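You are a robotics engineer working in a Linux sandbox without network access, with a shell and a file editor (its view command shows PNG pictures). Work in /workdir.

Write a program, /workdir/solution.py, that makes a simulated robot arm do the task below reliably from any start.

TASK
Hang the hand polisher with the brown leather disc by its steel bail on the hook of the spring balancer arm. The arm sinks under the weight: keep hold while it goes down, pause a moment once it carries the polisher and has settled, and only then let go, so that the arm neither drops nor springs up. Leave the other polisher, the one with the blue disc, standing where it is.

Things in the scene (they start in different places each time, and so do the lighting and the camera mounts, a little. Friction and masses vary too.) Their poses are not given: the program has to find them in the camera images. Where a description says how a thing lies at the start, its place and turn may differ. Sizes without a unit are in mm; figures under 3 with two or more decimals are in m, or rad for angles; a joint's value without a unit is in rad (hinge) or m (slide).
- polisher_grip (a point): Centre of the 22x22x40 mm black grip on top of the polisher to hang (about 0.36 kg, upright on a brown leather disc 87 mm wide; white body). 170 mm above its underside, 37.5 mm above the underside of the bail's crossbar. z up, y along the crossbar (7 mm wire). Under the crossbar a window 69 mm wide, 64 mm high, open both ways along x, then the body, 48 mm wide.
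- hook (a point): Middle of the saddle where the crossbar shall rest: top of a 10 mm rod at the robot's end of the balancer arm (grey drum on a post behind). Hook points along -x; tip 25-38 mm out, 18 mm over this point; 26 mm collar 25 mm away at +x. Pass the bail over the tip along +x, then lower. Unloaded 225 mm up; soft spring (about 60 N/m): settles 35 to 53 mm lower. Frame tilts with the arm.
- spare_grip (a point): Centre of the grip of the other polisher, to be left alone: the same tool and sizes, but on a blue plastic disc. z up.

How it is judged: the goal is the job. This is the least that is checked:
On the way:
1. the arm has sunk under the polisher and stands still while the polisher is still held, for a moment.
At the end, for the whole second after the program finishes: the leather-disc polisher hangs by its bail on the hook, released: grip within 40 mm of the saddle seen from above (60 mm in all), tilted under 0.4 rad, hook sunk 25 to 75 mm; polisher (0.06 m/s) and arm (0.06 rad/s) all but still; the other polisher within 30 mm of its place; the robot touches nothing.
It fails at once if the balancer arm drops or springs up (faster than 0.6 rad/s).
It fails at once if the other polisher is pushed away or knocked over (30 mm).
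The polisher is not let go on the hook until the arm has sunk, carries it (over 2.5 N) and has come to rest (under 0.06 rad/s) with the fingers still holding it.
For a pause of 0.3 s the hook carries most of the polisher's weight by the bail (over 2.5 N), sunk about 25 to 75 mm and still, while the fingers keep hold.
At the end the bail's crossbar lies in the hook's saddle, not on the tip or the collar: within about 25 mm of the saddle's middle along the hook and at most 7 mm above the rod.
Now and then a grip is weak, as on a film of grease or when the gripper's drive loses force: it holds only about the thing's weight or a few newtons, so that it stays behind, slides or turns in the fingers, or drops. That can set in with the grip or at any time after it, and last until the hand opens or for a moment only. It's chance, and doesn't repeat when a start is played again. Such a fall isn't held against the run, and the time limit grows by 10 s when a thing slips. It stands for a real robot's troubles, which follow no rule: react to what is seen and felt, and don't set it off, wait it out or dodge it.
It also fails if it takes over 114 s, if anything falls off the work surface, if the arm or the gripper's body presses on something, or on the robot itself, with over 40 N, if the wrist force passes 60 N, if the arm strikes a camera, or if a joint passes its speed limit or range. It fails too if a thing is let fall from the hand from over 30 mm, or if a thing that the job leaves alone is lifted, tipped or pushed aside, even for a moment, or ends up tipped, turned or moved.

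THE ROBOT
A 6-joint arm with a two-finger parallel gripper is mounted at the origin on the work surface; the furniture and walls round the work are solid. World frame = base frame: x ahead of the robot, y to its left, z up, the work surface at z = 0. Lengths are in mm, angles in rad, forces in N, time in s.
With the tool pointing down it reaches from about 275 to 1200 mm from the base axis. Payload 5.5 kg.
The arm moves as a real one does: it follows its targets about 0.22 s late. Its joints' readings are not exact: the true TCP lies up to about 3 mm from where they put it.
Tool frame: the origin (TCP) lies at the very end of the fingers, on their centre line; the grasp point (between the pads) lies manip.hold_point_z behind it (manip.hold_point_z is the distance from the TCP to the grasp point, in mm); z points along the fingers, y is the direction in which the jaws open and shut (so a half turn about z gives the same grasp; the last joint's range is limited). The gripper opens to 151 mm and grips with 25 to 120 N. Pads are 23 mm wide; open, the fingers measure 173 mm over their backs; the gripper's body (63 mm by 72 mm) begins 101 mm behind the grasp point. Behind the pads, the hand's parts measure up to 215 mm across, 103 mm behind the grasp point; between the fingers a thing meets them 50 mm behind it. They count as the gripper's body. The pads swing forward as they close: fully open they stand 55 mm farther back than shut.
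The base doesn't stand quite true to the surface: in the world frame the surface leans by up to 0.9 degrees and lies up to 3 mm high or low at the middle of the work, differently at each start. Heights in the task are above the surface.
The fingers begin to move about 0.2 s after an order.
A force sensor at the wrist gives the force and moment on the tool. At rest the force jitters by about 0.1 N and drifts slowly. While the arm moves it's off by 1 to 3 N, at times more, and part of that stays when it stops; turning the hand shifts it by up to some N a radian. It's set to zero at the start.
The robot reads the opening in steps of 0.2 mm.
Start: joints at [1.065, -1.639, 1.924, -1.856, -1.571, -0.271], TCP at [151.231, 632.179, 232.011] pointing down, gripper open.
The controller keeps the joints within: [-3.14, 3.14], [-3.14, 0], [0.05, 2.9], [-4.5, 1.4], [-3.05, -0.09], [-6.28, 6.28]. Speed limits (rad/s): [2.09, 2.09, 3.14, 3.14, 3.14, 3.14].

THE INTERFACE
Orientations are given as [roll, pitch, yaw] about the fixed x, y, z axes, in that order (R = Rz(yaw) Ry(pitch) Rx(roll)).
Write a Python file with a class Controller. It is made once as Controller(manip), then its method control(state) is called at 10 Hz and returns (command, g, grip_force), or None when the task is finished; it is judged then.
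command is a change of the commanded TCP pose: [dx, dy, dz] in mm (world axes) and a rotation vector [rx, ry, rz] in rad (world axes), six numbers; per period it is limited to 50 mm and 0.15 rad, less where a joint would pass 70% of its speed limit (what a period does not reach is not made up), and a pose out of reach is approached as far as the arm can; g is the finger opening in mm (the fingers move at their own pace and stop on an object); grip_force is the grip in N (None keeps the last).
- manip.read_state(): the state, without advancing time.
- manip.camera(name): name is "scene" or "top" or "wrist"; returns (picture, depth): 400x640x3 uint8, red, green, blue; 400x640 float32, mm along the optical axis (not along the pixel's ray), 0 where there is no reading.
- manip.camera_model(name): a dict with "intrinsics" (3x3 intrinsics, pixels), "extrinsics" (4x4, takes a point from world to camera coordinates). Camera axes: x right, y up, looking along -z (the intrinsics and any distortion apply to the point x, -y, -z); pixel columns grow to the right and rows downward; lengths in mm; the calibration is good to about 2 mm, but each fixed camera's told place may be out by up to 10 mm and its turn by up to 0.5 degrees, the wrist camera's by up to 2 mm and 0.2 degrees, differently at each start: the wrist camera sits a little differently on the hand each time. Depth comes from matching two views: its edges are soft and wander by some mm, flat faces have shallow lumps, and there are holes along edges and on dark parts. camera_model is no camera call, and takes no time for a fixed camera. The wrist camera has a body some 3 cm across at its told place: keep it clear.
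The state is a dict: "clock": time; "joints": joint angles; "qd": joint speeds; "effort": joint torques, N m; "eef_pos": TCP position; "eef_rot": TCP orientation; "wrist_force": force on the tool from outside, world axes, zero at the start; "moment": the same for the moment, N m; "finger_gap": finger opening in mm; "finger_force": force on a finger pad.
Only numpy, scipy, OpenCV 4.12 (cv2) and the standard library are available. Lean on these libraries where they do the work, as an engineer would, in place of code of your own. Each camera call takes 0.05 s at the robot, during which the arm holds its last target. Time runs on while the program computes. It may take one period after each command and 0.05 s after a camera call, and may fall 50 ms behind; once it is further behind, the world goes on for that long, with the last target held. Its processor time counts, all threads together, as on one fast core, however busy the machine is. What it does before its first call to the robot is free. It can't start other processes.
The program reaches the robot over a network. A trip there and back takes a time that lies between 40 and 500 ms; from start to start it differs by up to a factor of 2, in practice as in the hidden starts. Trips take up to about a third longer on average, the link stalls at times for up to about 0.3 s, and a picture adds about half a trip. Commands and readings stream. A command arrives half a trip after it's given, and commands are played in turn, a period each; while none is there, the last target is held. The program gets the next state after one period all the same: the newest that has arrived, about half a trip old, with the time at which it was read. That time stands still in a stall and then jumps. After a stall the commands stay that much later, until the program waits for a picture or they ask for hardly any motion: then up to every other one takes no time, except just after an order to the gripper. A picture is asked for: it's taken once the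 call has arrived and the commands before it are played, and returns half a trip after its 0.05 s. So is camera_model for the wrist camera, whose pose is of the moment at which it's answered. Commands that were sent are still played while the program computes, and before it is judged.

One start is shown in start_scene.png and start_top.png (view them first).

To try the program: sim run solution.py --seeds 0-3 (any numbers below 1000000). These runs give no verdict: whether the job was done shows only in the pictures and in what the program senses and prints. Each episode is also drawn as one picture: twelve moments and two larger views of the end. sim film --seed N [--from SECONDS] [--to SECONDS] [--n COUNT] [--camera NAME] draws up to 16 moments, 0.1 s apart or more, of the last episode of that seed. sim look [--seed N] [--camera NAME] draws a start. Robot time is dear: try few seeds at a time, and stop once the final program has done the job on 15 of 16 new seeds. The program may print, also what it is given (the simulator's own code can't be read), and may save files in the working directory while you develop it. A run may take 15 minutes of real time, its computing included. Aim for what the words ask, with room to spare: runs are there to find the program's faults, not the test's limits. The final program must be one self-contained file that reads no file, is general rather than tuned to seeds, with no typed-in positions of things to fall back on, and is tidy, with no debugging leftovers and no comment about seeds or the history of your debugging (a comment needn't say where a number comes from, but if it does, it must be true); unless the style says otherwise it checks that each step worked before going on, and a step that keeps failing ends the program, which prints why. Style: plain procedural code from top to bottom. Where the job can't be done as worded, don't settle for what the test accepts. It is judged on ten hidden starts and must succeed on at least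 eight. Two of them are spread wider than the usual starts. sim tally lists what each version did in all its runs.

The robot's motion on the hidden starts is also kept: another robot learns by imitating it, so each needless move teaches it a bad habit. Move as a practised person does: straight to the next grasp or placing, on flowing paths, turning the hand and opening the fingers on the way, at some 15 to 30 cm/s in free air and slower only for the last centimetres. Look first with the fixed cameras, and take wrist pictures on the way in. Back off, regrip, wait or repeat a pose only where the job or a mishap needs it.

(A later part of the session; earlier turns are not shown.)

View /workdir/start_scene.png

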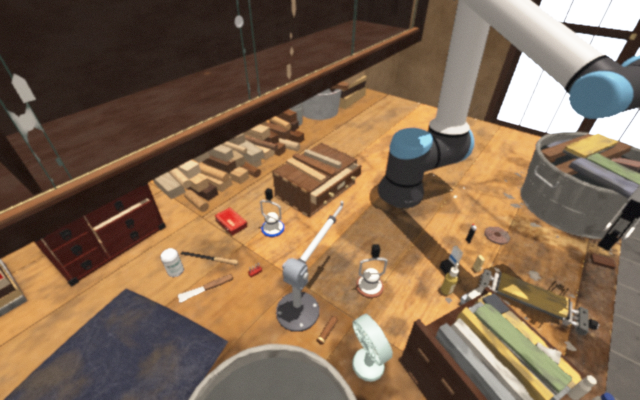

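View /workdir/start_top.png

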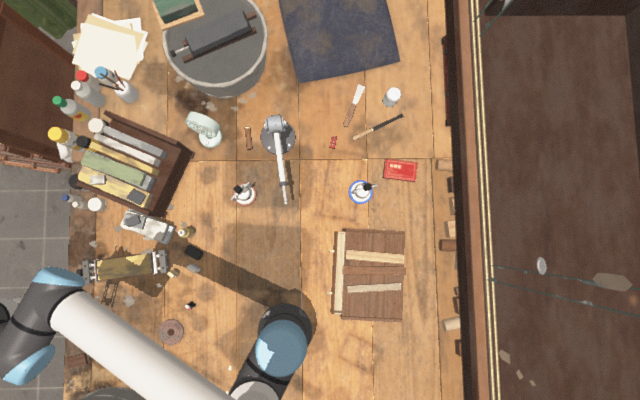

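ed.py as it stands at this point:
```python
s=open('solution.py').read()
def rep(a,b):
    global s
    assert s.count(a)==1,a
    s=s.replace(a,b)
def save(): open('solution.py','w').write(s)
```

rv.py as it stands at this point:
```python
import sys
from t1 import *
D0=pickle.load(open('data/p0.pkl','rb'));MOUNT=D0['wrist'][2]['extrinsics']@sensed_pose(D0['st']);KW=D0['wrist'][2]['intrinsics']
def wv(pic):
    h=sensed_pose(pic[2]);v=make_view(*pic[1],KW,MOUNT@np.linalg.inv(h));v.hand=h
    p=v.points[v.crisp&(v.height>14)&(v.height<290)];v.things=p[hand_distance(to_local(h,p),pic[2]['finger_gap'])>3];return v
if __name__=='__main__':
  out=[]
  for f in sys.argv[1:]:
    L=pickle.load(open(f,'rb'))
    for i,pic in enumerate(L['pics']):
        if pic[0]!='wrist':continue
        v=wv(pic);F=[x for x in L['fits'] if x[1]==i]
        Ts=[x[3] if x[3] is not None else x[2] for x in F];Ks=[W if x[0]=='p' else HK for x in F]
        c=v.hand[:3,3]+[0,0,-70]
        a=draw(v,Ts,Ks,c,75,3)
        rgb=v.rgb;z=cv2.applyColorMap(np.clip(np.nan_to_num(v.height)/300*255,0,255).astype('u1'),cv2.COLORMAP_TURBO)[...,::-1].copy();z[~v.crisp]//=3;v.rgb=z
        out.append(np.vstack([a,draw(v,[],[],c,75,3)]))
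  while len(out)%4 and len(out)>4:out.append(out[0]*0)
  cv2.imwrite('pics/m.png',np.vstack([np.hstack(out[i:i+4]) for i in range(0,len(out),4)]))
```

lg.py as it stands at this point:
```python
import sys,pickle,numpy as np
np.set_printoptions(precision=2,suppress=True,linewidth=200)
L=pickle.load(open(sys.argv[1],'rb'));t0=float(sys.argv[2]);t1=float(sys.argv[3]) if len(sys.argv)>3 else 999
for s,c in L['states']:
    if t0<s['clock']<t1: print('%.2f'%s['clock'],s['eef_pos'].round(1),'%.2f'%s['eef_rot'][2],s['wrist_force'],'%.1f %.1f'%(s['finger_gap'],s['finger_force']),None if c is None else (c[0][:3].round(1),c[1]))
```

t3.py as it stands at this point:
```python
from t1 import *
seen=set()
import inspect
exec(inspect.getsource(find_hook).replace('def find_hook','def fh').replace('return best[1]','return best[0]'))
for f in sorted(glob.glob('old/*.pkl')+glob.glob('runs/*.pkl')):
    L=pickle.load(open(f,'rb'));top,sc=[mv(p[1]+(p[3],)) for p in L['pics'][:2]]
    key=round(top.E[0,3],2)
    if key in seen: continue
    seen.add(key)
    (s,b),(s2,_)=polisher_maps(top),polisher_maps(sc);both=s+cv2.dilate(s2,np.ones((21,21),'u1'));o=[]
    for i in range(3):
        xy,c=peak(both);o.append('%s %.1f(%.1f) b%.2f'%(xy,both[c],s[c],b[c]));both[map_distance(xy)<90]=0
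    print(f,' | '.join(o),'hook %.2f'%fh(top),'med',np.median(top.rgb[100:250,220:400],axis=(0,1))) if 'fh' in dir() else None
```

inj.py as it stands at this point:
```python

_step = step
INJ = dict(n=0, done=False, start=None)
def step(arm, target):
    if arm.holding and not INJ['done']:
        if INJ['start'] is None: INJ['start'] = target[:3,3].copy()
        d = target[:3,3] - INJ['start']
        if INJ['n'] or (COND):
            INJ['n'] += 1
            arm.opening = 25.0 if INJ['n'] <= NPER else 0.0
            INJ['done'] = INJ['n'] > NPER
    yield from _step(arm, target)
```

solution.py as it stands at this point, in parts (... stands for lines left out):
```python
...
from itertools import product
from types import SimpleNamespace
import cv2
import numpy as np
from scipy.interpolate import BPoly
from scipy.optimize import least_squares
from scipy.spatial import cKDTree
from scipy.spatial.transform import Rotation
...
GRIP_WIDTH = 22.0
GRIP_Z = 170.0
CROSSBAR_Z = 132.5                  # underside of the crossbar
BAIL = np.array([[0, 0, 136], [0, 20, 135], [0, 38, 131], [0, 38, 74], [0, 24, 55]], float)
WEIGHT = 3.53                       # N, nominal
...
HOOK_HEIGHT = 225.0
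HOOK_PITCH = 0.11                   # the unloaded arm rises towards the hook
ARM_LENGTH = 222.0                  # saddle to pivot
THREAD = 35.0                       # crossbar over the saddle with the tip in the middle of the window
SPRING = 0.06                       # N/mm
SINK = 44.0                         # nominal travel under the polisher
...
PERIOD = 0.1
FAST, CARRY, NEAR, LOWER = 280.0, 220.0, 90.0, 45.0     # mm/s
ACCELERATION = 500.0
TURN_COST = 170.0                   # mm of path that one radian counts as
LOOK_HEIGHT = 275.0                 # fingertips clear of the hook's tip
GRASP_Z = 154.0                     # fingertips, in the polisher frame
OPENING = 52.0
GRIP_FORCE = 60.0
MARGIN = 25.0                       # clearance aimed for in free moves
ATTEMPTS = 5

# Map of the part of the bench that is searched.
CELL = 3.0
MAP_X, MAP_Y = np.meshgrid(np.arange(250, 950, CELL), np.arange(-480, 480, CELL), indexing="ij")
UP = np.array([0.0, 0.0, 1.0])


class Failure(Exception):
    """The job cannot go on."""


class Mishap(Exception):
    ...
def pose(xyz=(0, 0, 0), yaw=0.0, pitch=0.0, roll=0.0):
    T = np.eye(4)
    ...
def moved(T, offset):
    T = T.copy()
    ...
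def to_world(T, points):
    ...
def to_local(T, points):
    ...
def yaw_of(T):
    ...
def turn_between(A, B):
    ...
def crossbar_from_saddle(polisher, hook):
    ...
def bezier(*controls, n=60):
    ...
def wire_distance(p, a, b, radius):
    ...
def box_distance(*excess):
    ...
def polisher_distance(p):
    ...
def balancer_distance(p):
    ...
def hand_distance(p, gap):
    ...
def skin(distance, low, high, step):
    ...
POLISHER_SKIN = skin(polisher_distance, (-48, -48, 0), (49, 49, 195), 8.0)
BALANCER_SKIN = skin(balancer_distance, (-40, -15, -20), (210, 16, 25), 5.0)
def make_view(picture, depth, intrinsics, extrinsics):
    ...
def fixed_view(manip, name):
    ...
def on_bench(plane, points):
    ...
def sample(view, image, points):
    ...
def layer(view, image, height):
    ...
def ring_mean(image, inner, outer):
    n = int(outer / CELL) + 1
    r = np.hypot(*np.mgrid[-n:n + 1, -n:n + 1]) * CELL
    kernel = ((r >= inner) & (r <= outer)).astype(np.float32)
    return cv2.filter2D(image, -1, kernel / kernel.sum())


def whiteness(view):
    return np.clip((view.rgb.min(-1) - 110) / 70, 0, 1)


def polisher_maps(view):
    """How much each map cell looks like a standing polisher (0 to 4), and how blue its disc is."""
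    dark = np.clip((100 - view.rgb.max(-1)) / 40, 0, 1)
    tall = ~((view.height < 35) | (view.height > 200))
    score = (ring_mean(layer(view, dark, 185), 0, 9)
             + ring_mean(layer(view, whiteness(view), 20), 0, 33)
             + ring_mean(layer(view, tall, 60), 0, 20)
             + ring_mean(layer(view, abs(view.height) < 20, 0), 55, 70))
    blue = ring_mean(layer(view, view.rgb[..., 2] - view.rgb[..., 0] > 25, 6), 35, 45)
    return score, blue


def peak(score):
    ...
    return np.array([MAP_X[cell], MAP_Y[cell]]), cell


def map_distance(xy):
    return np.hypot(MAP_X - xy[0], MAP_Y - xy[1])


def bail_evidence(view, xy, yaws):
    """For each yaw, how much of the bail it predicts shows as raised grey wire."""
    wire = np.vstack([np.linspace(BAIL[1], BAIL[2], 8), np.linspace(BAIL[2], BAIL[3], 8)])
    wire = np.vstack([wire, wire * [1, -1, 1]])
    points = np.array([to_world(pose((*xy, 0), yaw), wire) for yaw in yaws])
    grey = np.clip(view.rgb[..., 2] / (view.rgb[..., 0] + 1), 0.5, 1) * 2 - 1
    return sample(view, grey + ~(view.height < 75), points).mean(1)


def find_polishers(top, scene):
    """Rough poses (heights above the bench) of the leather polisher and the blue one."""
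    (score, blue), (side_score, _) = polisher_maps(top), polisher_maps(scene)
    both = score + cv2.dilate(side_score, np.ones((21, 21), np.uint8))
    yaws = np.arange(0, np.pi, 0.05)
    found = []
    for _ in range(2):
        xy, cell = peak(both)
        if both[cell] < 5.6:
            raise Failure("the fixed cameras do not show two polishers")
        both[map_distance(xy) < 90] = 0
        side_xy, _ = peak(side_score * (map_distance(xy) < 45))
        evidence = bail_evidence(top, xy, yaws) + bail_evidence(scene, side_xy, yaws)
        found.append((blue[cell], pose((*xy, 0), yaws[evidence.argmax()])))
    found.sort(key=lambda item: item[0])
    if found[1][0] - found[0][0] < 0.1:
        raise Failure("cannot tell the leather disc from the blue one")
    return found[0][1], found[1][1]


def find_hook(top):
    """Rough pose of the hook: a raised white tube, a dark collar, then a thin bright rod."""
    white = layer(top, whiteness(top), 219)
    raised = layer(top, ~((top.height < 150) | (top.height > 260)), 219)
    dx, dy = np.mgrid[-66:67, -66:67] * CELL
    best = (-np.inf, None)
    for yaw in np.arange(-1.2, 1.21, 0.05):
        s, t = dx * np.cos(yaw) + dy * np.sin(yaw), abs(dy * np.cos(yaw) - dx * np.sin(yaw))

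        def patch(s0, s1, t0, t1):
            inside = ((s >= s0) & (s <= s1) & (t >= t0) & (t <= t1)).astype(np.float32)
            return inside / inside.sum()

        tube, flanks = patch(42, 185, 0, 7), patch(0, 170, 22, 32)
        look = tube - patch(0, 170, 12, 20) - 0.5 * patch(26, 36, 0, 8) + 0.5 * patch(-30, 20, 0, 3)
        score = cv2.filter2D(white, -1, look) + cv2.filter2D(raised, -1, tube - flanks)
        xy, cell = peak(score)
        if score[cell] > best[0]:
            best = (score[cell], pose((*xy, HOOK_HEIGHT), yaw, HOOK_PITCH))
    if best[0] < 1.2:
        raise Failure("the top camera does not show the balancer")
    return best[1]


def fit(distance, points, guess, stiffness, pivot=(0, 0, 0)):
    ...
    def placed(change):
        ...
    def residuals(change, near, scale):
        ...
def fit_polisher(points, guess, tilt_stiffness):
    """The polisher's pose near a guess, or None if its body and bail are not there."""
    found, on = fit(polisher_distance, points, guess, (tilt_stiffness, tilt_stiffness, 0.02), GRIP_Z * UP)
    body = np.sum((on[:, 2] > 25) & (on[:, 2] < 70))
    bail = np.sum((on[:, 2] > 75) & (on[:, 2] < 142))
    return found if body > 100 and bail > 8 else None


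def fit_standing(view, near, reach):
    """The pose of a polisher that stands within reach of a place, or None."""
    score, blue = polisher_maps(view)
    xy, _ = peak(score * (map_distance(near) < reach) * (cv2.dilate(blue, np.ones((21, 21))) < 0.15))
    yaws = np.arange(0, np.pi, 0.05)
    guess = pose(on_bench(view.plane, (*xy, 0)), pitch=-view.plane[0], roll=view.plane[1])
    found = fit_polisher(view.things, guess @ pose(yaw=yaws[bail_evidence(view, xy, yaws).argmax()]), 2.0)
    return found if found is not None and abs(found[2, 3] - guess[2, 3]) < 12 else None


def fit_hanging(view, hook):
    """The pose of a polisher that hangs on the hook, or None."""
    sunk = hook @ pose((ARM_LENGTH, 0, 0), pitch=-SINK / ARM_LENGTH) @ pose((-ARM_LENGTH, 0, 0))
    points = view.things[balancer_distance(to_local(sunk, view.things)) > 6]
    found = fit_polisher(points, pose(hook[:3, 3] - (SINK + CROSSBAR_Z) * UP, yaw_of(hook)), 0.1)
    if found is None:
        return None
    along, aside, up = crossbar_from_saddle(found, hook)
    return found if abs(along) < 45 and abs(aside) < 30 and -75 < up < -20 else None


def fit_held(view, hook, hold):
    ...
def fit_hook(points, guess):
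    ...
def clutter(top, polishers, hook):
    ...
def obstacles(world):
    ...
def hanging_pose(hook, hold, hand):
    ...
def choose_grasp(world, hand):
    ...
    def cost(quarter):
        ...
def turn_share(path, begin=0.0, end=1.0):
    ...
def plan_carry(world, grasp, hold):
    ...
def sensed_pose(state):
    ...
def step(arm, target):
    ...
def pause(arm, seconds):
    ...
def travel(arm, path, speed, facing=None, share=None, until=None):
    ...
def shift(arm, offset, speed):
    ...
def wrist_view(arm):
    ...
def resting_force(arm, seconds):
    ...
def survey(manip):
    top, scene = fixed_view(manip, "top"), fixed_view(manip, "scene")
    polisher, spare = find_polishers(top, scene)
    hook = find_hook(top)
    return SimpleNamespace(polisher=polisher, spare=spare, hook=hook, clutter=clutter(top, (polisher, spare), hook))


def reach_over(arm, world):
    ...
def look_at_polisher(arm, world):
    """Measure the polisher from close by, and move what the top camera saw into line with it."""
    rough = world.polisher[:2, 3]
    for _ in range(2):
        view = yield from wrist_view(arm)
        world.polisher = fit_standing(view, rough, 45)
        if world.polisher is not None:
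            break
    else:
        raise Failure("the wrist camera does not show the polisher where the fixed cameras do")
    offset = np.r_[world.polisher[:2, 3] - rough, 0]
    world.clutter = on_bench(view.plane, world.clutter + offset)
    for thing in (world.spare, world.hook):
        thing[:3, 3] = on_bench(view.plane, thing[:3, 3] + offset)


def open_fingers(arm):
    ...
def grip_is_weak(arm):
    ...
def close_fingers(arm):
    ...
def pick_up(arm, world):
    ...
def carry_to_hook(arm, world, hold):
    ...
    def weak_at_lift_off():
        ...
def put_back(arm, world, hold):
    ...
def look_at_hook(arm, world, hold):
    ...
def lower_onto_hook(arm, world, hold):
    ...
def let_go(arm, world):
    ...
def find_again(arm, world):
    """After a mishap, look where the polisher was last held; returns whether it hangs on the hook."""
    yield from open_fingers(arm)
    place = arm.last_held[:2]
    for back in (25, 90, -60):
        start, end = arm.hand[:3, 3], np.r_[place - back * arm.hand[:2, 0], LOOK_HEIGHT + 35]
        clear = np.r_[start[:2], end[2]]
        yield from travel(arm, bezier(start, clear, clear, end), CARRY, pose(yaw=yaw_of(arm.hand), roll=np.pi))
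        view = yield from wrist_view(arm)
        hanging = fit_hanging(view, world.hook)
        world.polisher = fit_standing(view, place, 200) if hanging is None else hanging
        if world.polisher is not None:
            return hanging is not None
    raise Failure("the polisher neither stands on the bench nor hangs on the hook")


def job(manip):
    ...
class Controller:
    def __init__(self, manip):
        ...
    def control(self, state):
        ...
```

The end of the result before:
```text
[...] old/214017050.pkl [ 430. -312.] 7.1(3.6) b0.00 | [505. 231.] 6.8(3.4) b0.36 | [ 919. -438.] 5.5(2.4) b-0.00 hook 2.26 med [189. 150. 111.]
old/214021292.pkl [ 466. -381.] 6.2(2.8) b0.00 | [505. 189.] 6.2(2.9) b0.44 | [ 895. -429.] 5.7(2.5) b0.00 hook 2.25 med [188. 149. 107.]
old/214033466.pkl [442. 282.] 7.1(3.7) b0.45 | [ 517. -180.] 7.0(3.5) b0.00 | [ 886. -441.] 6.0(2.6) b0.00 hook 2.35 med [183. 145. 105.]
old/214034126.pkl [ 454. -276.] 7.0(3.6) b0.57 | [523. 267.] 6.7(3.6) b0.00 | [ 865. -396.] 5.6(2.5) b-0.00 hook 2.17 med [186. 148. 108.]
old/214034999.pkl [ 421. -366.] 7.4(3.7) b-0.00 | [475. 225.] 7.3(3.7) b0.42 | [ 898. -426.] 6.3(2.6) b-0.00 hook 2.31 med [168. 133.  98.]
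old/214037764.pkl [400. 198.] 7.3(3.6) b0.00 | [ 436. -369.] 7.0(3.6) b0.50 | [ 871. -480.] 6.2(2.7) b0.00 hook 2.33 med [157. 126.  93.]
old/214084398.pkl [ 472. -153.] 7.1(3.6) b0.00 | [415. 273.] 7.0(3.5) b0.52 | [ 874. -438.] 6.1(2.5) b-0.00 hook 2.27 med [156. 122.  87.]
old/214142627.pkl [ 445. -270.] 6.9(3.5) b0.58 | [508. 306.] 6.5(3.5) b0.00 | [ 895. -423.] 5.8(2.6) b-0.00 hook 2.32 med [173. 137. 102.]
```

```bash
cd /workdir; python3 - <<'E'
from ed import *
import ed
a=ed.s.index("def polisher_maps");b=ed.s.index("def peak")
ed.s=ed.s[:a]+'''def greyness(view):
    """1 for white, grey and steel in any light, 0 for the wooden bench."""
    return np.clip((view.rgb.min(-1) / (view.rgb.max(-1) + 1) - 0.6) / 0.2, 0, 1)


def polisher_maps(view):
    """How much each map cell looks like a standing polisher (0 to 1), and how blue its disc is."""
    dark = np.clip((115 - view.rgb.max(-1)) / 40, 0, 1)
    grip = dark * ~((view.height < 90) | (view.height > 215))
    body = ~((view.height < 35) | (view.height > 200))
    signs = [ring_mean(layer(view, grip, 182), 0, 9),
             ring_mean(layer(view, greyness(view) * (1 - dark / 2), 20), 0, 33),
             ring_mean(layer(view, body, 60), 0, 20),
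             ring_mean(layer(view, abs(view.height) < 25, 0), 55, 75)]
    blue = ring_mean(layer(view, view.rgb[..., 2] - view.rgb[..., 0] > 25, 6), 35, 45)
    return np.sqrt(np.prod(np.maximum(signs, 0.05), axis=0)), blue


'''+ed.s[b:]
rep('''def whiteness(view):
    return np.clip((view.rgb.min(-1) - 110) / 70, 0, 1)


''','')
rep("white = layer(top, whiteness(top), 219)","white = layer(top, np.clip((top.rgb.min(-1) - 110) / 70, 0, 1), 219)")
rep('''    grey = np.clip(view.rgb[..., 2] / (view.rgb[..., 0] + 1), 0.5, 1) * 2 - 1
    return sample(view, grey + ~(view.height < 75), points).mean(1)''','''    return sample(view, greyness(view) + ~(view.height < 75), points).mean(1)''')
rep("both[cell] < 5.6","both[cell] < 0.9")
save()
E
sed -i "s/%.1f(%.1f)/%.2f(%.2f)/" t3.py; python3 t3.py
cat > t4.py <<'E'
from rv import *
for f in sorted(glob.glob('old/*.pkl')+glob.glob('runs/*.pkl')):
    L=pickle.load(open(f,'rb'));top,sc=[mv(p[1]+(p[3],)) for p in L['pics'][:2]]
    p,s=find_polishers(top,sc);v=wv(L['pics'][2]);T=fit_standing(v,p[:2,3],45);g=G[0]
    w=lambda a:(a+np.pi/2)%np.pi-np.pi/2
    print(f,T[:2,3]-p[:2,3],'coarse yaw err %.2f'%w(yaw_of(p)-yaw_of(T)),'guess',g[:2,3]-T[:2,3],'%.2f'%w(yaw_of(g)-yaw_of(T)),'score %.2f'%polisher_maps(v)[0].max(), N[0])
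E
sed -i '1a G=[0];N=[0];_f=S.fit\ndef f2(d,p,g,*a):\n    G[0]=g;r=_f(d,p,g,*a);N[0]=np.histogram(r[1][:,2],[25,70,75,142,200])[0];return r\nS.fit=f2' t4.py; python3 t4.py
```

```text
old/213740614.pkl [367. 252.] 1.86(0.95) b0.00 | [ 469. -285.] 1.86(0.94) b0.65 | [787.  24.] 0.83(0.53) b0.00 hook 2.32 med [177. 135.  95.]
old/213740871.pkl [ 451. -264.] 1.87(0.95) b0.58 | [424. 264.] 1.83(0.94) b0.00 | [949. 348.] 0.77(0.76) b0.00 hook 2.25 med [181. 142. 103.]
old/213751269.pkl [ 475. -294.] 1.87(0.96) b0.48 | [484. 234.] 1.83(0.92) b0.00 | [949. 354.] 0.78(0.77) b0.00 hook 2.18 med [186. 144. 103.]
old/213958848.pkl [ 445. -231.] 1.83(0.92) b0.57 | [484. 177.] 1.73(0.87) b0.00 | [712.  81.] 0.90(0.49) b-0.00 hook 2.31 med [165. 130.  95.]
old/213965274.pkl [433. 255.] 1.70(0.82) b0.43 | [ 484. -372.] 1.69(0.78) b0.00 | [736.  66.] 0.80(0.34) b0.00 hook 2.34 med [186. 148. 111.]
old/214015842.pkl [415. 234.] 1.82(0.93) b0.00 | [ 511. -318.] 1.71(0.94) b0.57 | [946. 357.] 0.74(0.74) b0.00 hook 2.34 med [170. 135. 100.]
old/214016917.pkl [490. 228.] 1.85(0.94) b0.00 | [ 478. -261.] 1.77(0.92) b0.49 | [709. -39.] 1.04(0.41) b-0.00 hook 2.40 med [192. 150. 109.]
old/214017050.pkl [ 430. -312.] 1.75(0.95) b0.00 | [508. 234.] 1.73(0.90) b0.55 | [ 712. -141.] 1.08(0.34) b-0.00 hook 2.26 med [189. 150. 111.]
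old/214021292.pkl [505. 189.] 1.63(0.78) b0.44 | [ 466. -381.] 1.58(0.69) b0.00 | [703. -51.] 0.89(0.20) b0.00 hook 2.25 med [188. 149. 107.]
old/214033466.pkl [ 520. -180.] 1.72(0.93) b0.00 | [442. 282.] 1.71(0.93) b0.45 | [769. -12.] 0.64(0.28) b0.00 hook 2.35 med [183. 145. 105.]
old/214034126.pkl [ 454. -279.] 1.84(0.94) b0.67 | [523. 270.] 1.68(0.92) b0.00 | [814. -15.] 0.81(0.41) b0.00 hook 2.17 med [186. 148. 108.]
old/214034999.pkl [ 421. -366.] 1.83(0.93) b-0.00 | [478. 228.] 1.81(0.93) b0.61 | [934. 342.] 0.67(0.67) b0.00 hook 2.31 med [168. 133.  98.]
old/214037764.pkl [397. 198.] 1.85(0.94) b0.00 | [ 436. -372.] 1.69(0.94) b0.63 | [946. 348.] 0.74(0.74) b0.00 hook 2.33 med [157. 126.  93.]
old/214084398.pkl [415. 273.] 1.79(0.92) b0.52 | [ 472. -153.] 1.73(0.94) b0.00 | [745. -39.] 0.71(0.49) b0.00 hook 2.27 med [156. 122.  87.]
old/214142627.pkl [ 445. -273.] 1.73(0.93) b0.65 | [511. 309.] 1.57(0.92) b0.00 | [ 757. -132.] 0.96(0.32) b-0.00 hook 2.32 med [173. 137. 102.]
old/213740614.pkl [  2.22 -12.12] coarse yaw err 0.01 guess [0.78 6.12] 0.06 score 0.81 [683   9  35 273]
old/213740871.pkl [-6.01 10.73] coarse yaw err 0.00 guess [ 0.01 -1.73] 0.00 score 0.89 [674  32  45 185]
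old/213751269.pkl [-10.07   3.51] coarse yaw err 0.01 guess [ 1.07 -3.51] 0.01 score 0.89 [627   8  41 224]
old/213957869.pkl [-5.78 11.55] coarse yaw err -0.02 guess [-0.22 -2.55] -0.02 score 0.89 [659  27  49 216]
old/213958203.pkl [  1.98 -12.1 ] coarse yaw err 0.02 guess [1.02 6.1 ] 0.07 score 0.81 [748  20  45 283]
old/213958848.pkl [-0.27  4.43] coarse yaw err -0.00 guess [-2.73  4.57] -0.00 score 0.90 [431  12  61 146]
old/213965274.pkl [ 8.69 -6.33] coarse yaw err 0.01 guess [ 0.31 -5.67] 0.06 score 0.89 [590   9  34 269]
old/214015842.pkl [-9.31  3.23] coarse yaw err 0.01 guess [ 3.31 -3.23] -0.04 score 0.89 [627   7  23 252]
old/214016917.pkl [2.45 3.55] coarse yaw err 0.01 guess [ 0.55 -0.55] 0.01 score 0.89 [660  26  46 243]
old/214017050.pkl [  1.58 -23.24] coarse yaw err -0.04 guess [1.42 2.24] 0.01 score 0.89 [716  10  43 292]
old/214021292.pkl [5.3  7.72] coarse yaw err -0.02 guess [ 0.7  -1.72] -0.02 score 0.84 [560  12  42 279]
old/214033466.pkl [ 8.83 -4.34] coarse yaw err 0.03 guess [0.17 7.34] -1.52 score 0.83 [691   8  18 318]
old/214034126.pkl [ -9.92 -11.1 ] coarse yaw err -0.03 guess [ 0.92 -0.9 ] 0.02 score 0.88 [655  21  38 189]
old/214034999.pkl [6.7  5.43] coarse yaw err 0.02 guess [ 5.3  -5.43] 0.12 score 0.76 [639  14  54 317]
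old/214037764.pkl [-1.57  8.48] coarse yaw err 0.03 guess [1.57 0.52] -0.02 score 0.89 [601   9  21 278]
old/214084398.pkl [21.21  5.87] coarse yaw err -0.06 guess [-0.21 -2.87] -0.01 score 0.89 [606  14  41 300]
old/214109053.pkl [5.81 8.33] coarse yaw err -0.03 guess [ 0.19 -2.33] -0.03 score 0.84 [591   9  53 268]
old/214113548.pkl [ -9.95 -10.46] coarse yaw err -0.03 guess [ 0.95 -1.54] 0.02 score 0.88 [650  25  52 132]
old/214142627.pkl [-9.04 -1.2 ] coarse yaw err -0.07 guess [ 3.04 -1.8 ] 0.03 score 0.89 [664  10  33 296]
```

```bash
cd /workdir; python3 - <<'E'
from ed import *
import ed
a=ed.s.index("def fit_standing");b=ed.s.index("def fit_hanging")
ed.s=ed.s[:a]+'''def fit_standing(view, near, reach, spare):
    """The pose of a polisher, other than the spare, that stands within reach of a place, or None."""
    xy, _ = peak(polisher_maps(view)[0] * (map_distance(near) < reach) * (map_distance(spare[:2, 3]) > 70))
    guess = pose(on_bench(view.plane, (*xy, 0)), pitch=-view.plane[0], roll=view.plane[1])
    centred, _ = fit(polisher_distance, view.things, guess, (2, 2, 2), GRIP_Z * UP)
    yaw = YAWS[bail_evidence(view, to_world(centred, CROSSBAR_Z * UP)[:2]).argmax()]
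    found = fit_polisher(view.things, centred @ pose(yaw=yaw), 2.0)
    return found if found is not None and abs(found[2, 3] - guess[2, 3]) < 12 else None


'''+ed.s[b:]
rep("def bail_evidence(view, xy, yaws):","def bail_evidence(view, xy):")
rep("for yaw in yaws])","for yaw in YAWS])")
rep("    yaws = np.arange(0, np.pi, 0.05)\n","")
rep("bail_evidence(top, xy, yaws) + bail_evidence(scene, side_xy, yaws)","bail_evidence(top, xy) + bail_evidence(scene, side_xy)")
rep("yaws[evidence.argmax()]","YAWS[evidence.argmax()]")
rep("UP = np.array","YAWS = np.arange(0, np.pi, 0.05)\nUP = np.array")
rep("def find_polishers(top, scene):","def find_polishers(top, scene, hook):")
rep("np.ones((21, 21), np.uint8))\n","np.ones((27, 27), np.uint8))     # the cameras disagree by some cm\n    both[map_distance(to_world(hook, (ARM_LENGTH, 0, 0))) < 80] = 0         # the balancer's post\n")
rep("side_score * (map_distance(xy) < 45)","side_score * (map_distance(xy) < 55)")
rep("""    polisher, spare = find_polishers(top, scene)
    hook = find_hook(top)
""","""    hook = find_hook(top)
    polisher, spare = find_polishers(top, scene, hook)
""")
rep("fit_standing(view, rough, 45)","fit_standing(view, rough, 50, world.spare)")
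rep("fit_standing(view, place, 200)","fit_standing(view, place, 200, world.spare)")
save()
E
sed -i 's/p,s=find_polishers(top,sc)/p,s=find_polishers(top,sc,find_hook(top))/; s/p\[:2,3\],45)/p[:2,3],50,s)/' t4.py; python3 t4.py
sed -i "s/^        if INJ\['n'\] or/        if INJ['n'] or/; s/^    yield from _step(arm, target)/    try: yield from _step(arm, target)\n    except Mishap:\n        INJ['done'] = True; raise/" inj.py
mk(){ (cat solution.py tail.py; sed "s/COND/$2/; s/NPER/$3/g" inj.py) > $1; }
mk inj_b.py "d[2]>112" 4; sim run inj_b.py --seeds 120-121
```

```text
old/213740614.pkl [  2.28 -12.2 ] coarse yaw err 0.01 guess [-0.18 -0.07] 0.01 score 0.81 [683  10  36 273]
old/213740871.pkl [-6.24 10.73] coarse yaw err -0.00 guess [-0.2   0.16] -0.00 score 0.89 [674  31  44 185]
old/213751269.pkl [-10.31   3.58] coarse yaw err 0.01 guess [ 0.13 -0.07] 0.06 score 0.89 [628   7  41 224]
old/213957869.pkl [-5.87 11.63] coarse yaw err -0.02 guess [-0.33 -0.  ] -0.02 score 0.89 [659  27  51 216]
old/213958203.pkl [  2.06 -12.25] coarse yaw err 0.02 guess [ 0.04 -0.18] 0.02 score 0.81 [749  19  45 283]
old/213958848.pkl [-0.07  4.29] coarse yaw err 0.00 guess [-0.99  0.55] 0.06 score 0.90 [428  12  61 146]
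old/213965274.pkl [ 8.7  -6.16] coarse yaw err 0.01 guess [-0.02 -0.03] 0.06 score 0.89 [589   9  34 269]
old/214015842.pkl [-9.57  3.4 ] coarse yaw err 0.00 guess [ 0.2  -0.21] -0.04 score 0.89 [628   6  23 252]
old/214016917.pkl [2.36 3.54] coarse yaw err 0.01 guess [-0.04  0.02] 0.01 score 0.89 [660  26  47 243]
old/214017050.pkl [  1.5  -23.27] coarse yaw err -0.04 guess [-0.07  0.03] 0.01 score 0.89 [716  10  43 292]
old/214021292.pkl [5.18 7.49] coarse yaw err -0.02 guess [-0.37 -0.27] 0.03 score 0.84 [559  14  42 279]
old/214033466.pkl [ 8.83 -4.52] coarse yaw err 0.02 guess [0.16 0.08] 0.02 score 0.83 [691   6  18 318]
old/214034126.pkl [ -9.97 -11.09] coarse yaw err -0.03 guess [-0.12  0.  ] 0.03 score 0.88 [655  21  38 189]
old/214034999.pkl [6.59 5.56] coarse yaw err 0.02 guess [ 0.04 -0.  ] 0.01 score 0.76 [638  14  54 317]
old/214037764.pkl [-1.76  8.32] coarse yaw err 0.03 guess [ 0.2  -0.01] -0.02 score 0.89 [602   9  21 278]
old/214084398.pkl [21.18  6.02] coarse yaw err -0.07 guess [-0.04  0.02] -0.02 score 0.89 [606  14  41 300]
old/214109053.pkl [5.77 8.15] coarse yaw err -0.03 guess [-0.2  -0.23] -0.03 score 0.84 [592   8  54 268]
old/214113548.pkl [-10.07 -10.26] coarse yaw err -0.03 guess [ 0.   -0.23] 0.04 score 0.88 [650  24  52 132]
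old/214142627.pkl [-9.15 -1.15] coarse yaw err -0.07 guess [0.08 0.01] 0.03 score 0.89 [665  10  33 296]
seed 120: ran (32.68 s, 1.07 s of it while the program computed)
  peaks (forces smoothed over 0.04 s; joint_speed as a share of its limit): {'wrist_N': 7.2, 'joint_speed': 0.41}
  printed:
     fitP grip [ 442.61 -219.27  165.81] d [ 0.42 -0.3  -0.05] [0.   0.   0.02]
    Mishap: the polisher slipped out of the fingers
     fitP none
     fitP grip [ 432.68 -112.37  165.78] d [ 0.24 -0.06  0.03] [ 0.    0.   -0.05]
     fitP grip [441.91 -48.56 292.36] d [-0.69  1.16 -0.2 ] [0.   0.   0.02]
     fitH [512.83 -19.15 219.7 ] [ 0.94  0.32 -0.11] d [ 3.92  4.62 -0.26]
    empty -0.11 loaded -3.33 weight 3.22 carried 3.21
    released 0.02
     fitP grip [512.98 -18.56 216.35] d [0.34 0.51 3.15] [0.   0.01 0.01]
    The polisher hangs 0 mm from the saddle's middle; the hook has sunk 41 mm.
    -0.08976395999367477 0.6313534359643932 [0.01 0.   1.  ]
    runs/214307170.pkl
seed 121: ran (28.87 s, 1.11 s of it while the program computed)
  peaks (forces smoothed over 0.04 s; joint_speed as a share of its limit): {'wrist_N': 8.71, 'joint_speed': 0.31}
  printed:
     fitP grip [519.23 244.69 170.21] d [-0.36  0.11  0.03] [-0.   -0.   -0.03]
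    Mishap: the polisher slipped out of the fingers
     fitP none
     fitP grip [522.88  95.65 170.4 ] d [-0.14 -0.04 -0.09] [-0.    0.   -0.01]
     fitP grip [524.03  11.01 293.66] d [-0.68 -0.44 -1.42] [ 0.02 -0.   -0.01]
     fitH [597.82  -6.14 223.52] [ 0.99 -0.08 -0.1 ] d [ 3.49 -9.16  0.96]
    empty 0.05 loaded -3.33 weight 3.38 carried 3.44
    released 0.21
     fitP grip [597.52  -7.9  219.05] d [-0.15 -1.77  2.03] [0.05 0.01 0.  ]
    The polisher hangs 1 mm from the saddle's middle; the hook has sunk 42 mm.
    -0.5441098007962462 0.18556759784875804 [ 0.01 -0.05  1.  ]
    runs/214302284.pkl
seed 120 drawn, picture: /workdir/pics/film_29_120.png
seed 121 drawn, picture: /workdir/pics/film_29_121.png
2 run
```

```bash
cd /workdir; sim film --seed 121 --from 26.0 --to 27.5 --n 16 --camera wrist;  sim film --seed 121 --from 27.3 --to 28.8 --n 16 --camera wrist
(cat solution.py tail.py; cat <<'E'

_weak = grip_is_weak
CNT = [0]
def grip_is_weak(arm):
    if arm.holding and CNT[0] < 5:
        CNT[0] += 1
        return CNT[0] == 5
    return _weak(arm)
E
) > inj_d.py; sim run inj_d.py --seeds 122
```

```text
picture: /workdir/pics/part_0_121.png
picture: /workdir/pics/part_1_121.png
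seed 122: ran (29.05 s, 0.91 s of it while the program computed)
  peaks (forces smoothed over 0.04 s; joint_speed as a share of its limit): {'wrist_N': 5.24, 'joint_speed': 0.38}
  printed:
     fitP grip [ 454.3  -315.91  168.4 ] d [ 0.26  0.02 -0.16] [-0.    0.    0.01]
    The grip is weak: taking it again.
     fitP grip [ 454.13 -315.6   207.29] d [ 0.09 -0.   -0.44] [ 0.01 -0.   -0.01]
     fitP grip [485.54  17.15 295.73] d [ 2.37  0.17 -0.37] [ 0.01  0.01 -0.02]
     fitH [552.41   7.7  221.97] [ 0.98 -0.18 -0.1 ] d [-2.23  4.16 -2.25]
    empty 0.29 loaded -3.60 weight 3.89 carried 3.74
    released 0.09
     fitP grip [551.86   8.4  212.61] d [-0.67  0.59 -2.86] [0.   0.   0.04]
    The polisher hangs 1 mm from the saddle's middle; the hook has sunk 47 mm.
    -0.7456097520317136 0.6159217304012236 [ 0. -0.  1.]
    runs/214349062.pkl
seed 122 drawn, picture: /workdir/pics/film_30_122.png
1 run
```

View /workdir/pics/part_1_121.png

```bash
cd /workdir; python3 lg.py runs/214349062.pkl 10.5 18 | cut -c1-100; python3 lg.py runs/214302284.pkl 22 | cut -c1-100
```

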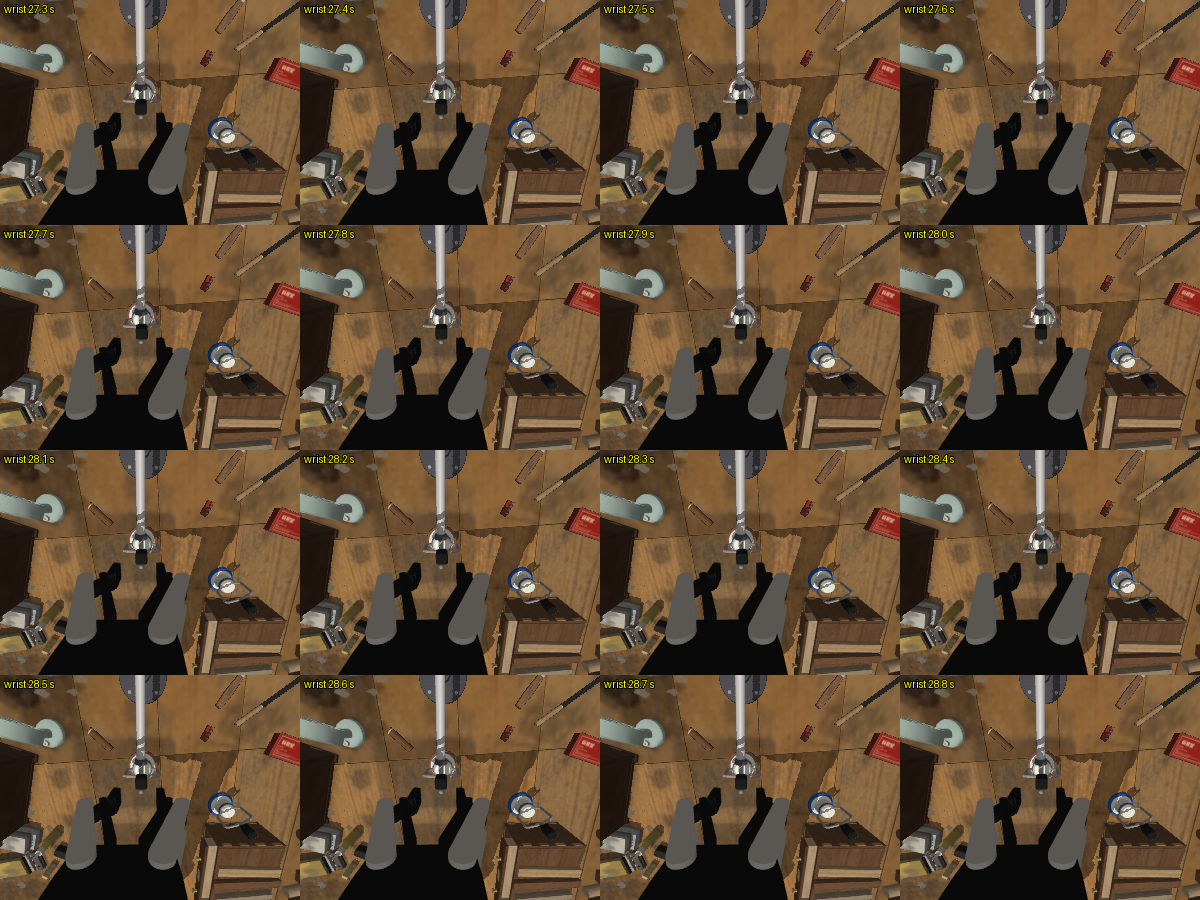

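```text
10.58 [ 454.3 -316.1  152.8] 1.56 [0.17 0.09 0.03] 51.5 0.0 (array([0., 0., 0.]), 0.0)
10.68 [ 454.4 -316.1  152.6] 1.56 [ 0.14  0.12 -0.02] 36.3 0.0 (array([0., 0., 0.]), 0.0)
10.81 [ 454.7 -316.4  152.9] 1.56 [0.53 0.41 2.75] 20.0 60.1 (array([0., 0., 0.]), 0.0)
10.88 [ 454.7 -316.3  152.8] 1.56 [1.59 0.75 3.86] 20.0 59.9 (array([0. , 0. , 3.6]), 0.0)
10.97 [ 454.7 -316.3  152.8] 1.56 [1.48 0.85 4.08] 20.0 59.9 (array([ 0. , -0. ,  6.4]), 0.0)
11.11 [ 454.7 -316.3  152.8] 1.56 [1.41 0.83 4.08] 20.0 60.0 (array([-0. ,  0. , 12.4]), 0.0)
11.20 [ 454.7 -316.3  152.8] 1.56 [1.57 0.83 4.08] 20.0 60.0 (array([ 0. ,  0. , 17.4]), 0.0)
11.30 [ 454.7 -316.3  152.8] 1.56 [1.47 0.81 4.18] 20.0 60.0 (array([0., 0., 0.]), 0.0)
11.38 [ 454.7 -316.3  152.8] 1.56 [1.44 0.79 4.2 ] 20.0 60.0 (array([0., 0., 0.]), 0.0)
11.47 [ 454.7 -316.3  152.8] 1.56 [1.46 0.8  4.08] 20.0 60.0 (array([0., 0., 0.]), 0.0)
11.56 [ 454.7 -316.3  152.8] 1.56 [1.46 0.85 4.05] 20.0 60.0 (array([0., 0., 0.]), 0.0)
11.68 [ 454.5 -316.1  153. ] 1.56 [ 0.27 -0.25 -3.74] 20.0 59.8 (array([ 0. ,  0. , -2.3]), 0.0)
12.84 [ 454.2 -315.9  191.8] 1.56 [ 0.16  0.12 -3.64] 20.0 59.9 (array([ 0. ,  0. , -6.9]), 0.0)
12.88 [ 454.2 -315.9  191.8] 1.56 [ 0.07  0.13 -3.7 ] 20.0 59.9 (array([ 0. ,  0. , -8.7]), 0.0)
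12.97 [ 454.2 -315.9  191.8] 1.56 [ 0.15  0.22 -3.72] 20.0 59.9 (array([ 0. ,  0. , -8.7]), 0.0)
13.19 [ 454.2 -315.9  191.8] 1.56 [ 0.17  0.12 -3.68] 20.0 59.9 (array([ 0. ,  0. , -6.9]), 0.0)
13.29 [ 454.2 -315.9  191.8] 1.56 [ 0.25  0.17 -3.87] 20.0 59.9 (array([ 0. ,  0. , -2.3]), 0.0)
13.36 [ 454.2 -315.9  191.8] 1.56 [ 0.09  0.14 -3.71] 20.0 59.9 (array([0., 0., 0.]), 52.0)
13.46 [ 454.2 -315.9  191.4] 1.56 [ 0.23 -0.02 -3.23] 20.0 59.9 (array([0., 0., 0.]), 52.0)
13.58 [ 454.3 -316.   188.6] 1.56 [-0.15 -0.14 -3.43] 20.0 59.9 (array([0., 0., 0.]), 52.0)
13.64 [ 454.3 -316.   186.1] 1.56 [ 0.19 -0.28 -3.52] 20.0 59.9 (array([0., 0., 0.]), 52.0)
13.74 [ 454.2 -315.9  180.6] 1.56 [-0.41  0.1  -3.36] 20.0 59.9 (array([0., 0., 0.]), 52.0)
13.90 [ 454.2 -315.9  170.4] 1.56 [-0.39  0.08 -2.94] 20.0 59.9 (array([0., 0., 0.]), 52.0)
13.97 [ 454.2 -315.9  165.4] 1.56 [ 0.24 -0.25 -3.8 ] 20.0 59.9 (array([0., 0., 0.]), 52.0)
14.07 [ 454.1 -315.8  160.5] 1.56 [-0.3   0.07 -4.1 ] 20.0 59.9 (array([0., 0., 0.]), 52.0)
14.15 [ 454.1 -315.8  158.4] 1.56 [-0.01  0.03 -3.82] 20.0 59.9 (array([0., 0., 0.]), 52.0)
14.25 [ 454.3 -316.   157.2] 1.56 [ 0.08 -0.06  0.33] 33.0 0.0 (array([0., 0., 0.]), 52.0)
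14.37 [ 454.3 -316.1  156.6] 1.56 [-0.16  0.04  0.44] 51.1 0.0 (array([0., 0., 0.]), 52.0)
14.49 [ 454.4 -316.1  156.4] 1.56 [-0.05  0.07  0.14] 52.0 0.0 (array([-0.7, -1.1, -1.4]), 52.0)
14.59 [ 454.4 -316.1  156.3] 1.56 [-0.02  0.12  0.23] 52.0 0.0 (array([-0. , -0.1, -2.4]), 52.0)
14.69 [ 454.4 -316.1  156.3] 1.56 [0.07 0.05 0.2 ] 52.0 0.0 (array([0., 0., 0.]), 52.0)
14.74 [ 454.4 -316.1  156.3] 1.56 [0.03 0.09 0.25] 52.0 0.0 (array([0., 0., 0.]), 52.0)
14.84 [ 454.4 -316.1  156.2] 1.56 [-0.03  0.01  0.23] 52.0 0.0 (array([0., 0., 0.]), 0.0)
14.99 [ 454.4 -316.1  156.3] 1.56 [0.06 0.11 0.19] 52.0 0.0 (array([0., 0., 0.]), 0.0)
15.08 [ 454.4 -316.1  156.2] 1.56 [0.1  0.09 0.16] 52.0 0.0 (array([0., 0., 0.]), 0.0)
15.18 [ 454.4 -316.1  156.2] 1.56 [0.06 0.2  0.28] 52.0 0.0 (array([0., 0., 0.]), 0.0)
15.24 [ 454.3 -316.3  156.1] 1.56 [0.11 0.41 0.28] 52.0 0.0 (array([0., 0., 0.]), 0.0)
15.34 [ 454.1 -316.6  155.4] 1.56 [-0.03  0.23  0.4 ] 52.0 0.0 (array([0., 0., 0.]), 0.0)
15.49 [ 453.8 -317.   153.6] 1.55 [0.02 0.05 0.15] 52.0 0.0 (array([0., 0., 0.]), 0.0)
15.50 [ 453.7 -317.   153.5] 1.55 [0.11 0.08 0.08] 52.0 0.0 (array([0., 0., 0.]), 0.0)
15.57 [ 453.7 -317.1  153. ] 1.55 [-0.04  0.14 -0.01] 52.0 0.0 (array([0., 0., 0.]), 0.0)
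15.78 [ 453.6 -317.2  152.5] 1.55 [0.16 0.27 0.1 ] 43.0 0.0 (array([0., 0., 0.]), 0.0)
15.88 [ 453.6 -317.3  152.5] 1.55 [-0.    0.08  0.1 ] 27.1 0.0 (array([0., 0., 0.]), 0.0)
15.97 [ 453.9 -317.5  152.8] 1.55 [1.23 1.06 4.63] 20.0 60.0 (array([0., 0., 0.]), 0.0)
16.07 [ 453.9 -317.5  152.8] 1.55 [1.39 0.79 3.95] 20.0 60.0 (array([0. , 0. , 3.6]), 0.0)
16.18 [ 453.9 -317.5  152.8] 1.55 [ 1.57 -0.5   2.42] 20.0 60.1 (array([0. , 0. , 6.4]), 0.0)
16.30 [ 453.9 -317.5  152.8] 1.55 [ 1.49 -0.47  2.58] 20.0 60.1 (array([ 0. ,  0. , 12.3]), 0.0)
16.40 [ 453.9 -317.5  152.8] 1.55 [ 1.42 -0.45  2.52] 20.0 60.1 (array([-0. ,  0. , 17.4]), 0.0)
16.44 [ 453.9 -317.5  152.8] 1.55 [ 1.47 -0.45  2.65] 20.0 60.1 (array([ 2.8,  7.3, 18.2]), 0.0)
16.54 [ 453.9 -317.5  152.8] 1.55 [ 1.51 -0.49  2.54] 20.0 60.1 (array([ 5.4, 16.1,  9.6]), 0.0)
16.70 [ 453.9 -317.5  152.8] 1.55 [ 1.5  -0.53  2.57] 20.0 60.1 (array([ 4.7, 16.3,  7.2]), 0.0)
16.73 [ 453.9 -317.5  152.8] 1.55 [ 1.42 -0.43  2.58] 20.0 60.1 (array([ 4. , 16. ,  6.1]), 0.0)
16.82 [ 453.9 -317.5  152.8] 1.55 [ 1.34 -0.53 -0.51] 20.0 59.7 (array([ 3.4, 15.6,  5.3]), 0.0)
16.98 [ 453.4 -316.9  155.3] 1.55 [ 0.14  0.1  -4.64] 20.0 59.9 (array([ 2.8, 15.3,  4.7]), 0.0)
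17.05 [ 453.3 -316.9  159.2] 1.55 [-0.61  0.22 -4.66] 20.0 59.9 (array([ 2.3, 15. ,  4.3]), 0.0)
17.15 [ 453.4 -316.9  167.9] 1.55 [-0.17  0.26 -5.01] 20.0 59.9 (array([ 1.9, 14.8,  3.9]), 0.0)
17.29 [ 454.4 -315.1  187.2] 1.55 [-1.21 -1.18 -3.78] 20.0 59.9 (array([ 1.5, 14.6,  3.6]), 0.0)
17.39 [ 457.1 -308.5  201.6] 1.53 [ 0.01 -1.48 -3.  ] 20.0 59.9 (array([ 1.1, 14.5,  3.3]), 0.0)
17.49 [ 461.  -296.9  213.1] 1.49 [ 0.16 -1.1  -3.02] 20.0 59.9 (array([ 0.7, 14.5,  3.1]), 0.0)
17.53 [ 462.7 -291.2  217.2] 1.47 [ 0.53 -0.24 -3.6 ] 20.0 59.9 (array([ 0.4, 14.5,  2.9]), 0.0)
17.68 [ 468.8 -268.8  228.8] 1.37 [ 0.82 -0.08 -3.33] 20.0 59.9 (array([ 0. , 14.6,  2.7]), 0.0)
17.78 [ 472.3 -253.4  234.9] 1.29 [ 0.11 -0.39 -2.94] 20.0 59.9 (array([-0.3, 14.8,  2.5]), 0.0)
17.89 [ 475.6 -236.9  240.5] 1.20 [-0.29  0.1  -3.54] 20.0 59.9 (array([-0.6, 15. ,  2.3]), 0.0)
17.98 [ 477.7 -224.3  244.4] 1.13 [-0.02 -0.12 -3.54] 20.0 59.9 (array([-0.9, 15.3,  2.1]), 0.0)
22.03 [554.5  -2.2 281.1] -0.08 [-0.23 -0.09 -3.4 ] 20.0 59.9 (array([ 0. , -0. , -4.7]), 0.0)
22.12 [562.3  -3.1 281. ] -0.08 [-0.2  -0.26 -3.75] 20.0 59.9 (array([ 0. ,  0. , -4.4]), 0.0)
22.22 [570.2  -3.9 280.8] -0.08 [ 0.26 -0.05 -3.08] 20.0 59.9 (array([ 0. , -0. , -4.4]), 0.0)
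22.34 [580.8  -4.9 279.4] -0.08 [ 0.61  0.44 -2.92] 20.0 59.9 (array([-0. ,  0. , -4.4]), 0.0)
22.45 [588.5  -5.5 275.5] -0.08 [ 0.43  0.06 -2.1 ] 20.0 59.9 (array([ 0. ,  0. , -4.4]), 0.0)
22.52 [591.7  -5.8 271.6] -0.08 [ 0.8   0.29 -2.77] 20.0 59.9 (array([ 0. , -0. , -4.4]), 0.0)
22.65 [595.1  -6.1 262.4] -0.08 [ 0.23 -0.36 -3.61] 20.0 59.9 (array([ 0. ,  0. , -4.4]), 0.0)
22.73 [595.9  -6.1 257.7] -0.08 [ 0.15 -0.25 -3.08] 20.0 59.9 (array([ 0. , -0. , -4.4]), 0.0)
22.82 [596.5  -6.1 252.2] -0.08 [ 0.13 -0.18 -3.27] 20.0 59.9 (array([ 0. ,  0. , -4.4]), 0.0)
22.92 [596.7  -6.1 247.8] -0.08 [ 0.16 -0.37 -3.47] 20.0 59.9 (array([ 0. ,  0. , -4.4]), 0.0)
23.05 [596.9  -6.2 241.9] -0.08 [-0.16  0.65 -1.87] 20.0 60.0 (array([ 0. ,  0. , -4.4]), 0.0)
23.14 [597.   -6.2 237.9] -0.08 [-0.28  0.64 -1.6 ] 20.0 60.1 (array([ 0. ,  0. , -2.3]), 0.0)
23.22 [597.   -6.2 234.7] -0.08 [-0.58 -0.05 -1.81] 20.0 60.1 (array([0., 0., 0.]), 0.0)
23.32 [597.   -6.2 230.4] -0.08 [-0.12  0.15 -0.71] 20.0 60.2 (array([0., 0., 0.]), 0.0)
23.43 [597.   -6.2 225.3] -0.08 [-0.23  0.32 -1.34] 20.0 60.2 (array([0., 0., 0.]), 0.0)
23.51 [597.   -6.2 222. ] -0.08 [-0.54  0.51 -0.89] 20.0 60.3 (array([0., 0., 0.]), 0.0)
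23.57 [597.   -6.2 219.5] -0.08 [ 0.09  0.4  -0.83] 20.0 60.3 (array([0., 0., 0.]), 0.0)
23.66 [597.   -6.2 215.5] -0.08 [-0.19  0.63 -0.33] 20.0 60.3 (array([0., 0., 0.]), 0.0)
23.83 [597.   -6.1 208.7] -0.08 [0.48 0.8  0.03] 20.0 60.4 (array([0., 0., 0.]), 0.0)
23.93 [597.1  -6.1 206.7] -0.08 [ 0.75  0.78 -0.12] 20.0 60.4 (array([0., 0., 0.]), 0.0)
24.01 [597.1  -6.1 205.8] -0.08 [0.59 0.74 0.02] 20.0 60.4 (array([0., 0., 0.]), 0.0)
24.07 [597.1  -6.1 205.4] -0.08 [ 0.61  0.89 -0.  ] 20.0 60.4 (array([0., 0., 0.]), 0.0)
24.24 [597.2  -6.2 205. ] -0.08 [0.59 0.63 0.09] 20.0 60.4 (array([0., 0., 0.]), 0.0)
24.28 [597.2  -6.1 205. ] -0.08 [0.58 0.72 0.14] 20.0 60.4 (array([0., 0., 0.]), 0.0)
24.38 [597.2  -6.2 204.9] -0.08 [0.6  0.63 0.17] 20.0 60.4 (array([0., 0., 0.]), 0.0)
24.52 [597.2  -6.2 204.9] -0.08 [0.52 0.75 0.13] 20.0 60.4 (array([0., 0., 0.]), 52.0)
24.62 [597.2  -6.2 204.9] -0.08 [0.55 0.7  0.15] 20.0 60.4 (array([0., 0., 0.]), 52.0)
24.73 [597.2  -6.1 204.9] -0.08 [0.56 0.63 0.16] 20.0 60.4 (array([0., 0., 0.]), 52.0)
24.84 [597.1  -6.2 204.9] -0.08 [0.53 0.76 0.09] 20.0 60.4 (array([0., 0., 0.]), 52.0)
24.94 [597.2  -6.2 204.9] -0.08 [0.53 0.75 0.07] 20.0 60.4 (array([0., 0., 0.]), 52.0)
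25.03 [597.2  -6.2 204.9] -0.08 [0.59 0.65 0.07] 20.0 60.4 (array([0., 0., 0.]), 52.0)
25.13 [597.1  -6.2 204.9] -0.08 [0.39 0.63 0.06] 20.0 60.4 (array([0., 0., 0.]), 52.0)
25.23 [597.1  -6.2 204.9] -0.08 [0.59 0.74 0.09] 20.0 60.4 (array([0., 0., 0.]), 52.0)
25.34 [597.1  -6.2 204.9] -0.08 [ 0.23 -0.18  0.21] 35.5 0.0 (array([0. , 0. , 2.3]), 52.0)
25.44 [597.1  -6.2 204.9] -0.08 [ 0.1  -0.09  0.11] 51.1 0.0 (array([0. , 0. , 6.7]), 52.0)
25.54 [597.1  -6.2 204.9] -0.08 [ 0.22 -0.05  0.17] 52.0 0.0 (array([ 0. ,  0. , 11.2]), 52.0)
25.64 [597.1  -6.2 204.9] -0.08 [ 0.1  -0.14  0.1 ] 52.0 0.0 (array([ 0. ,  0. , 14.8]), 52.0)
25.73 [597.1  -6.2 204.9] -0.08 [0.03 0.01 0.07] 52.0 0.0 (array([ 0. ,  0. , 15.1]), 52.0)
25.82 [597.1  -6.2 204.9] -0.08 [ 0.15 -0.06  0.13] 52.0 0.0 (array([ 0. ,  0. , 14.8]), 52.0)
25.93 [597.1  -6.2 205. ] -0.08 [ 0.35 -0.07  0.  ] 52.0 0.0 (array([ 0. ,  0. , 11.2]), 52.0)
26.05 [597.   -6.2 206.3] -0.08 [ 0.37  0.09 -0.5 ] 52.0 0.0 (array([ 0. , -0. ,  6.7]), 52.0)
26.12 [597.   -6.2 208.8] -0.08 [ 0.15  0.06 -1.02] 52.0 0.0 (array([0. , 0. , 2.3]), 52.0)
26.20 [597.   -6.2 213.2] -0.08 [ 0.12 -0.16 -0.59] 52.0 0.0 (array([0., 0., 0.]), 52.0)
26.30 [597.1  -6.2 222.4] -0.08 [ 0.04 -0.15 -0.49] 52.0 0.0 (array([0., 0., 0.]), 52.0)
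26.38 [597.2  -6.3 231.4] -0.08 [ 0.13 -0.    0.09] 52.0 0.0 (array([0., 0., 0.]), 52.0)
26.52 [597.4  -6.3 251.9] -0.08 [ 0.03  0.65 -0.44] 52.0 0.0 (array([0., 0., 0.]), 52.0)
26.62 [597.5  -6.3 265.2] -0.08 [-0.39 -0.36  1.19] 52.0 0.0 None
```

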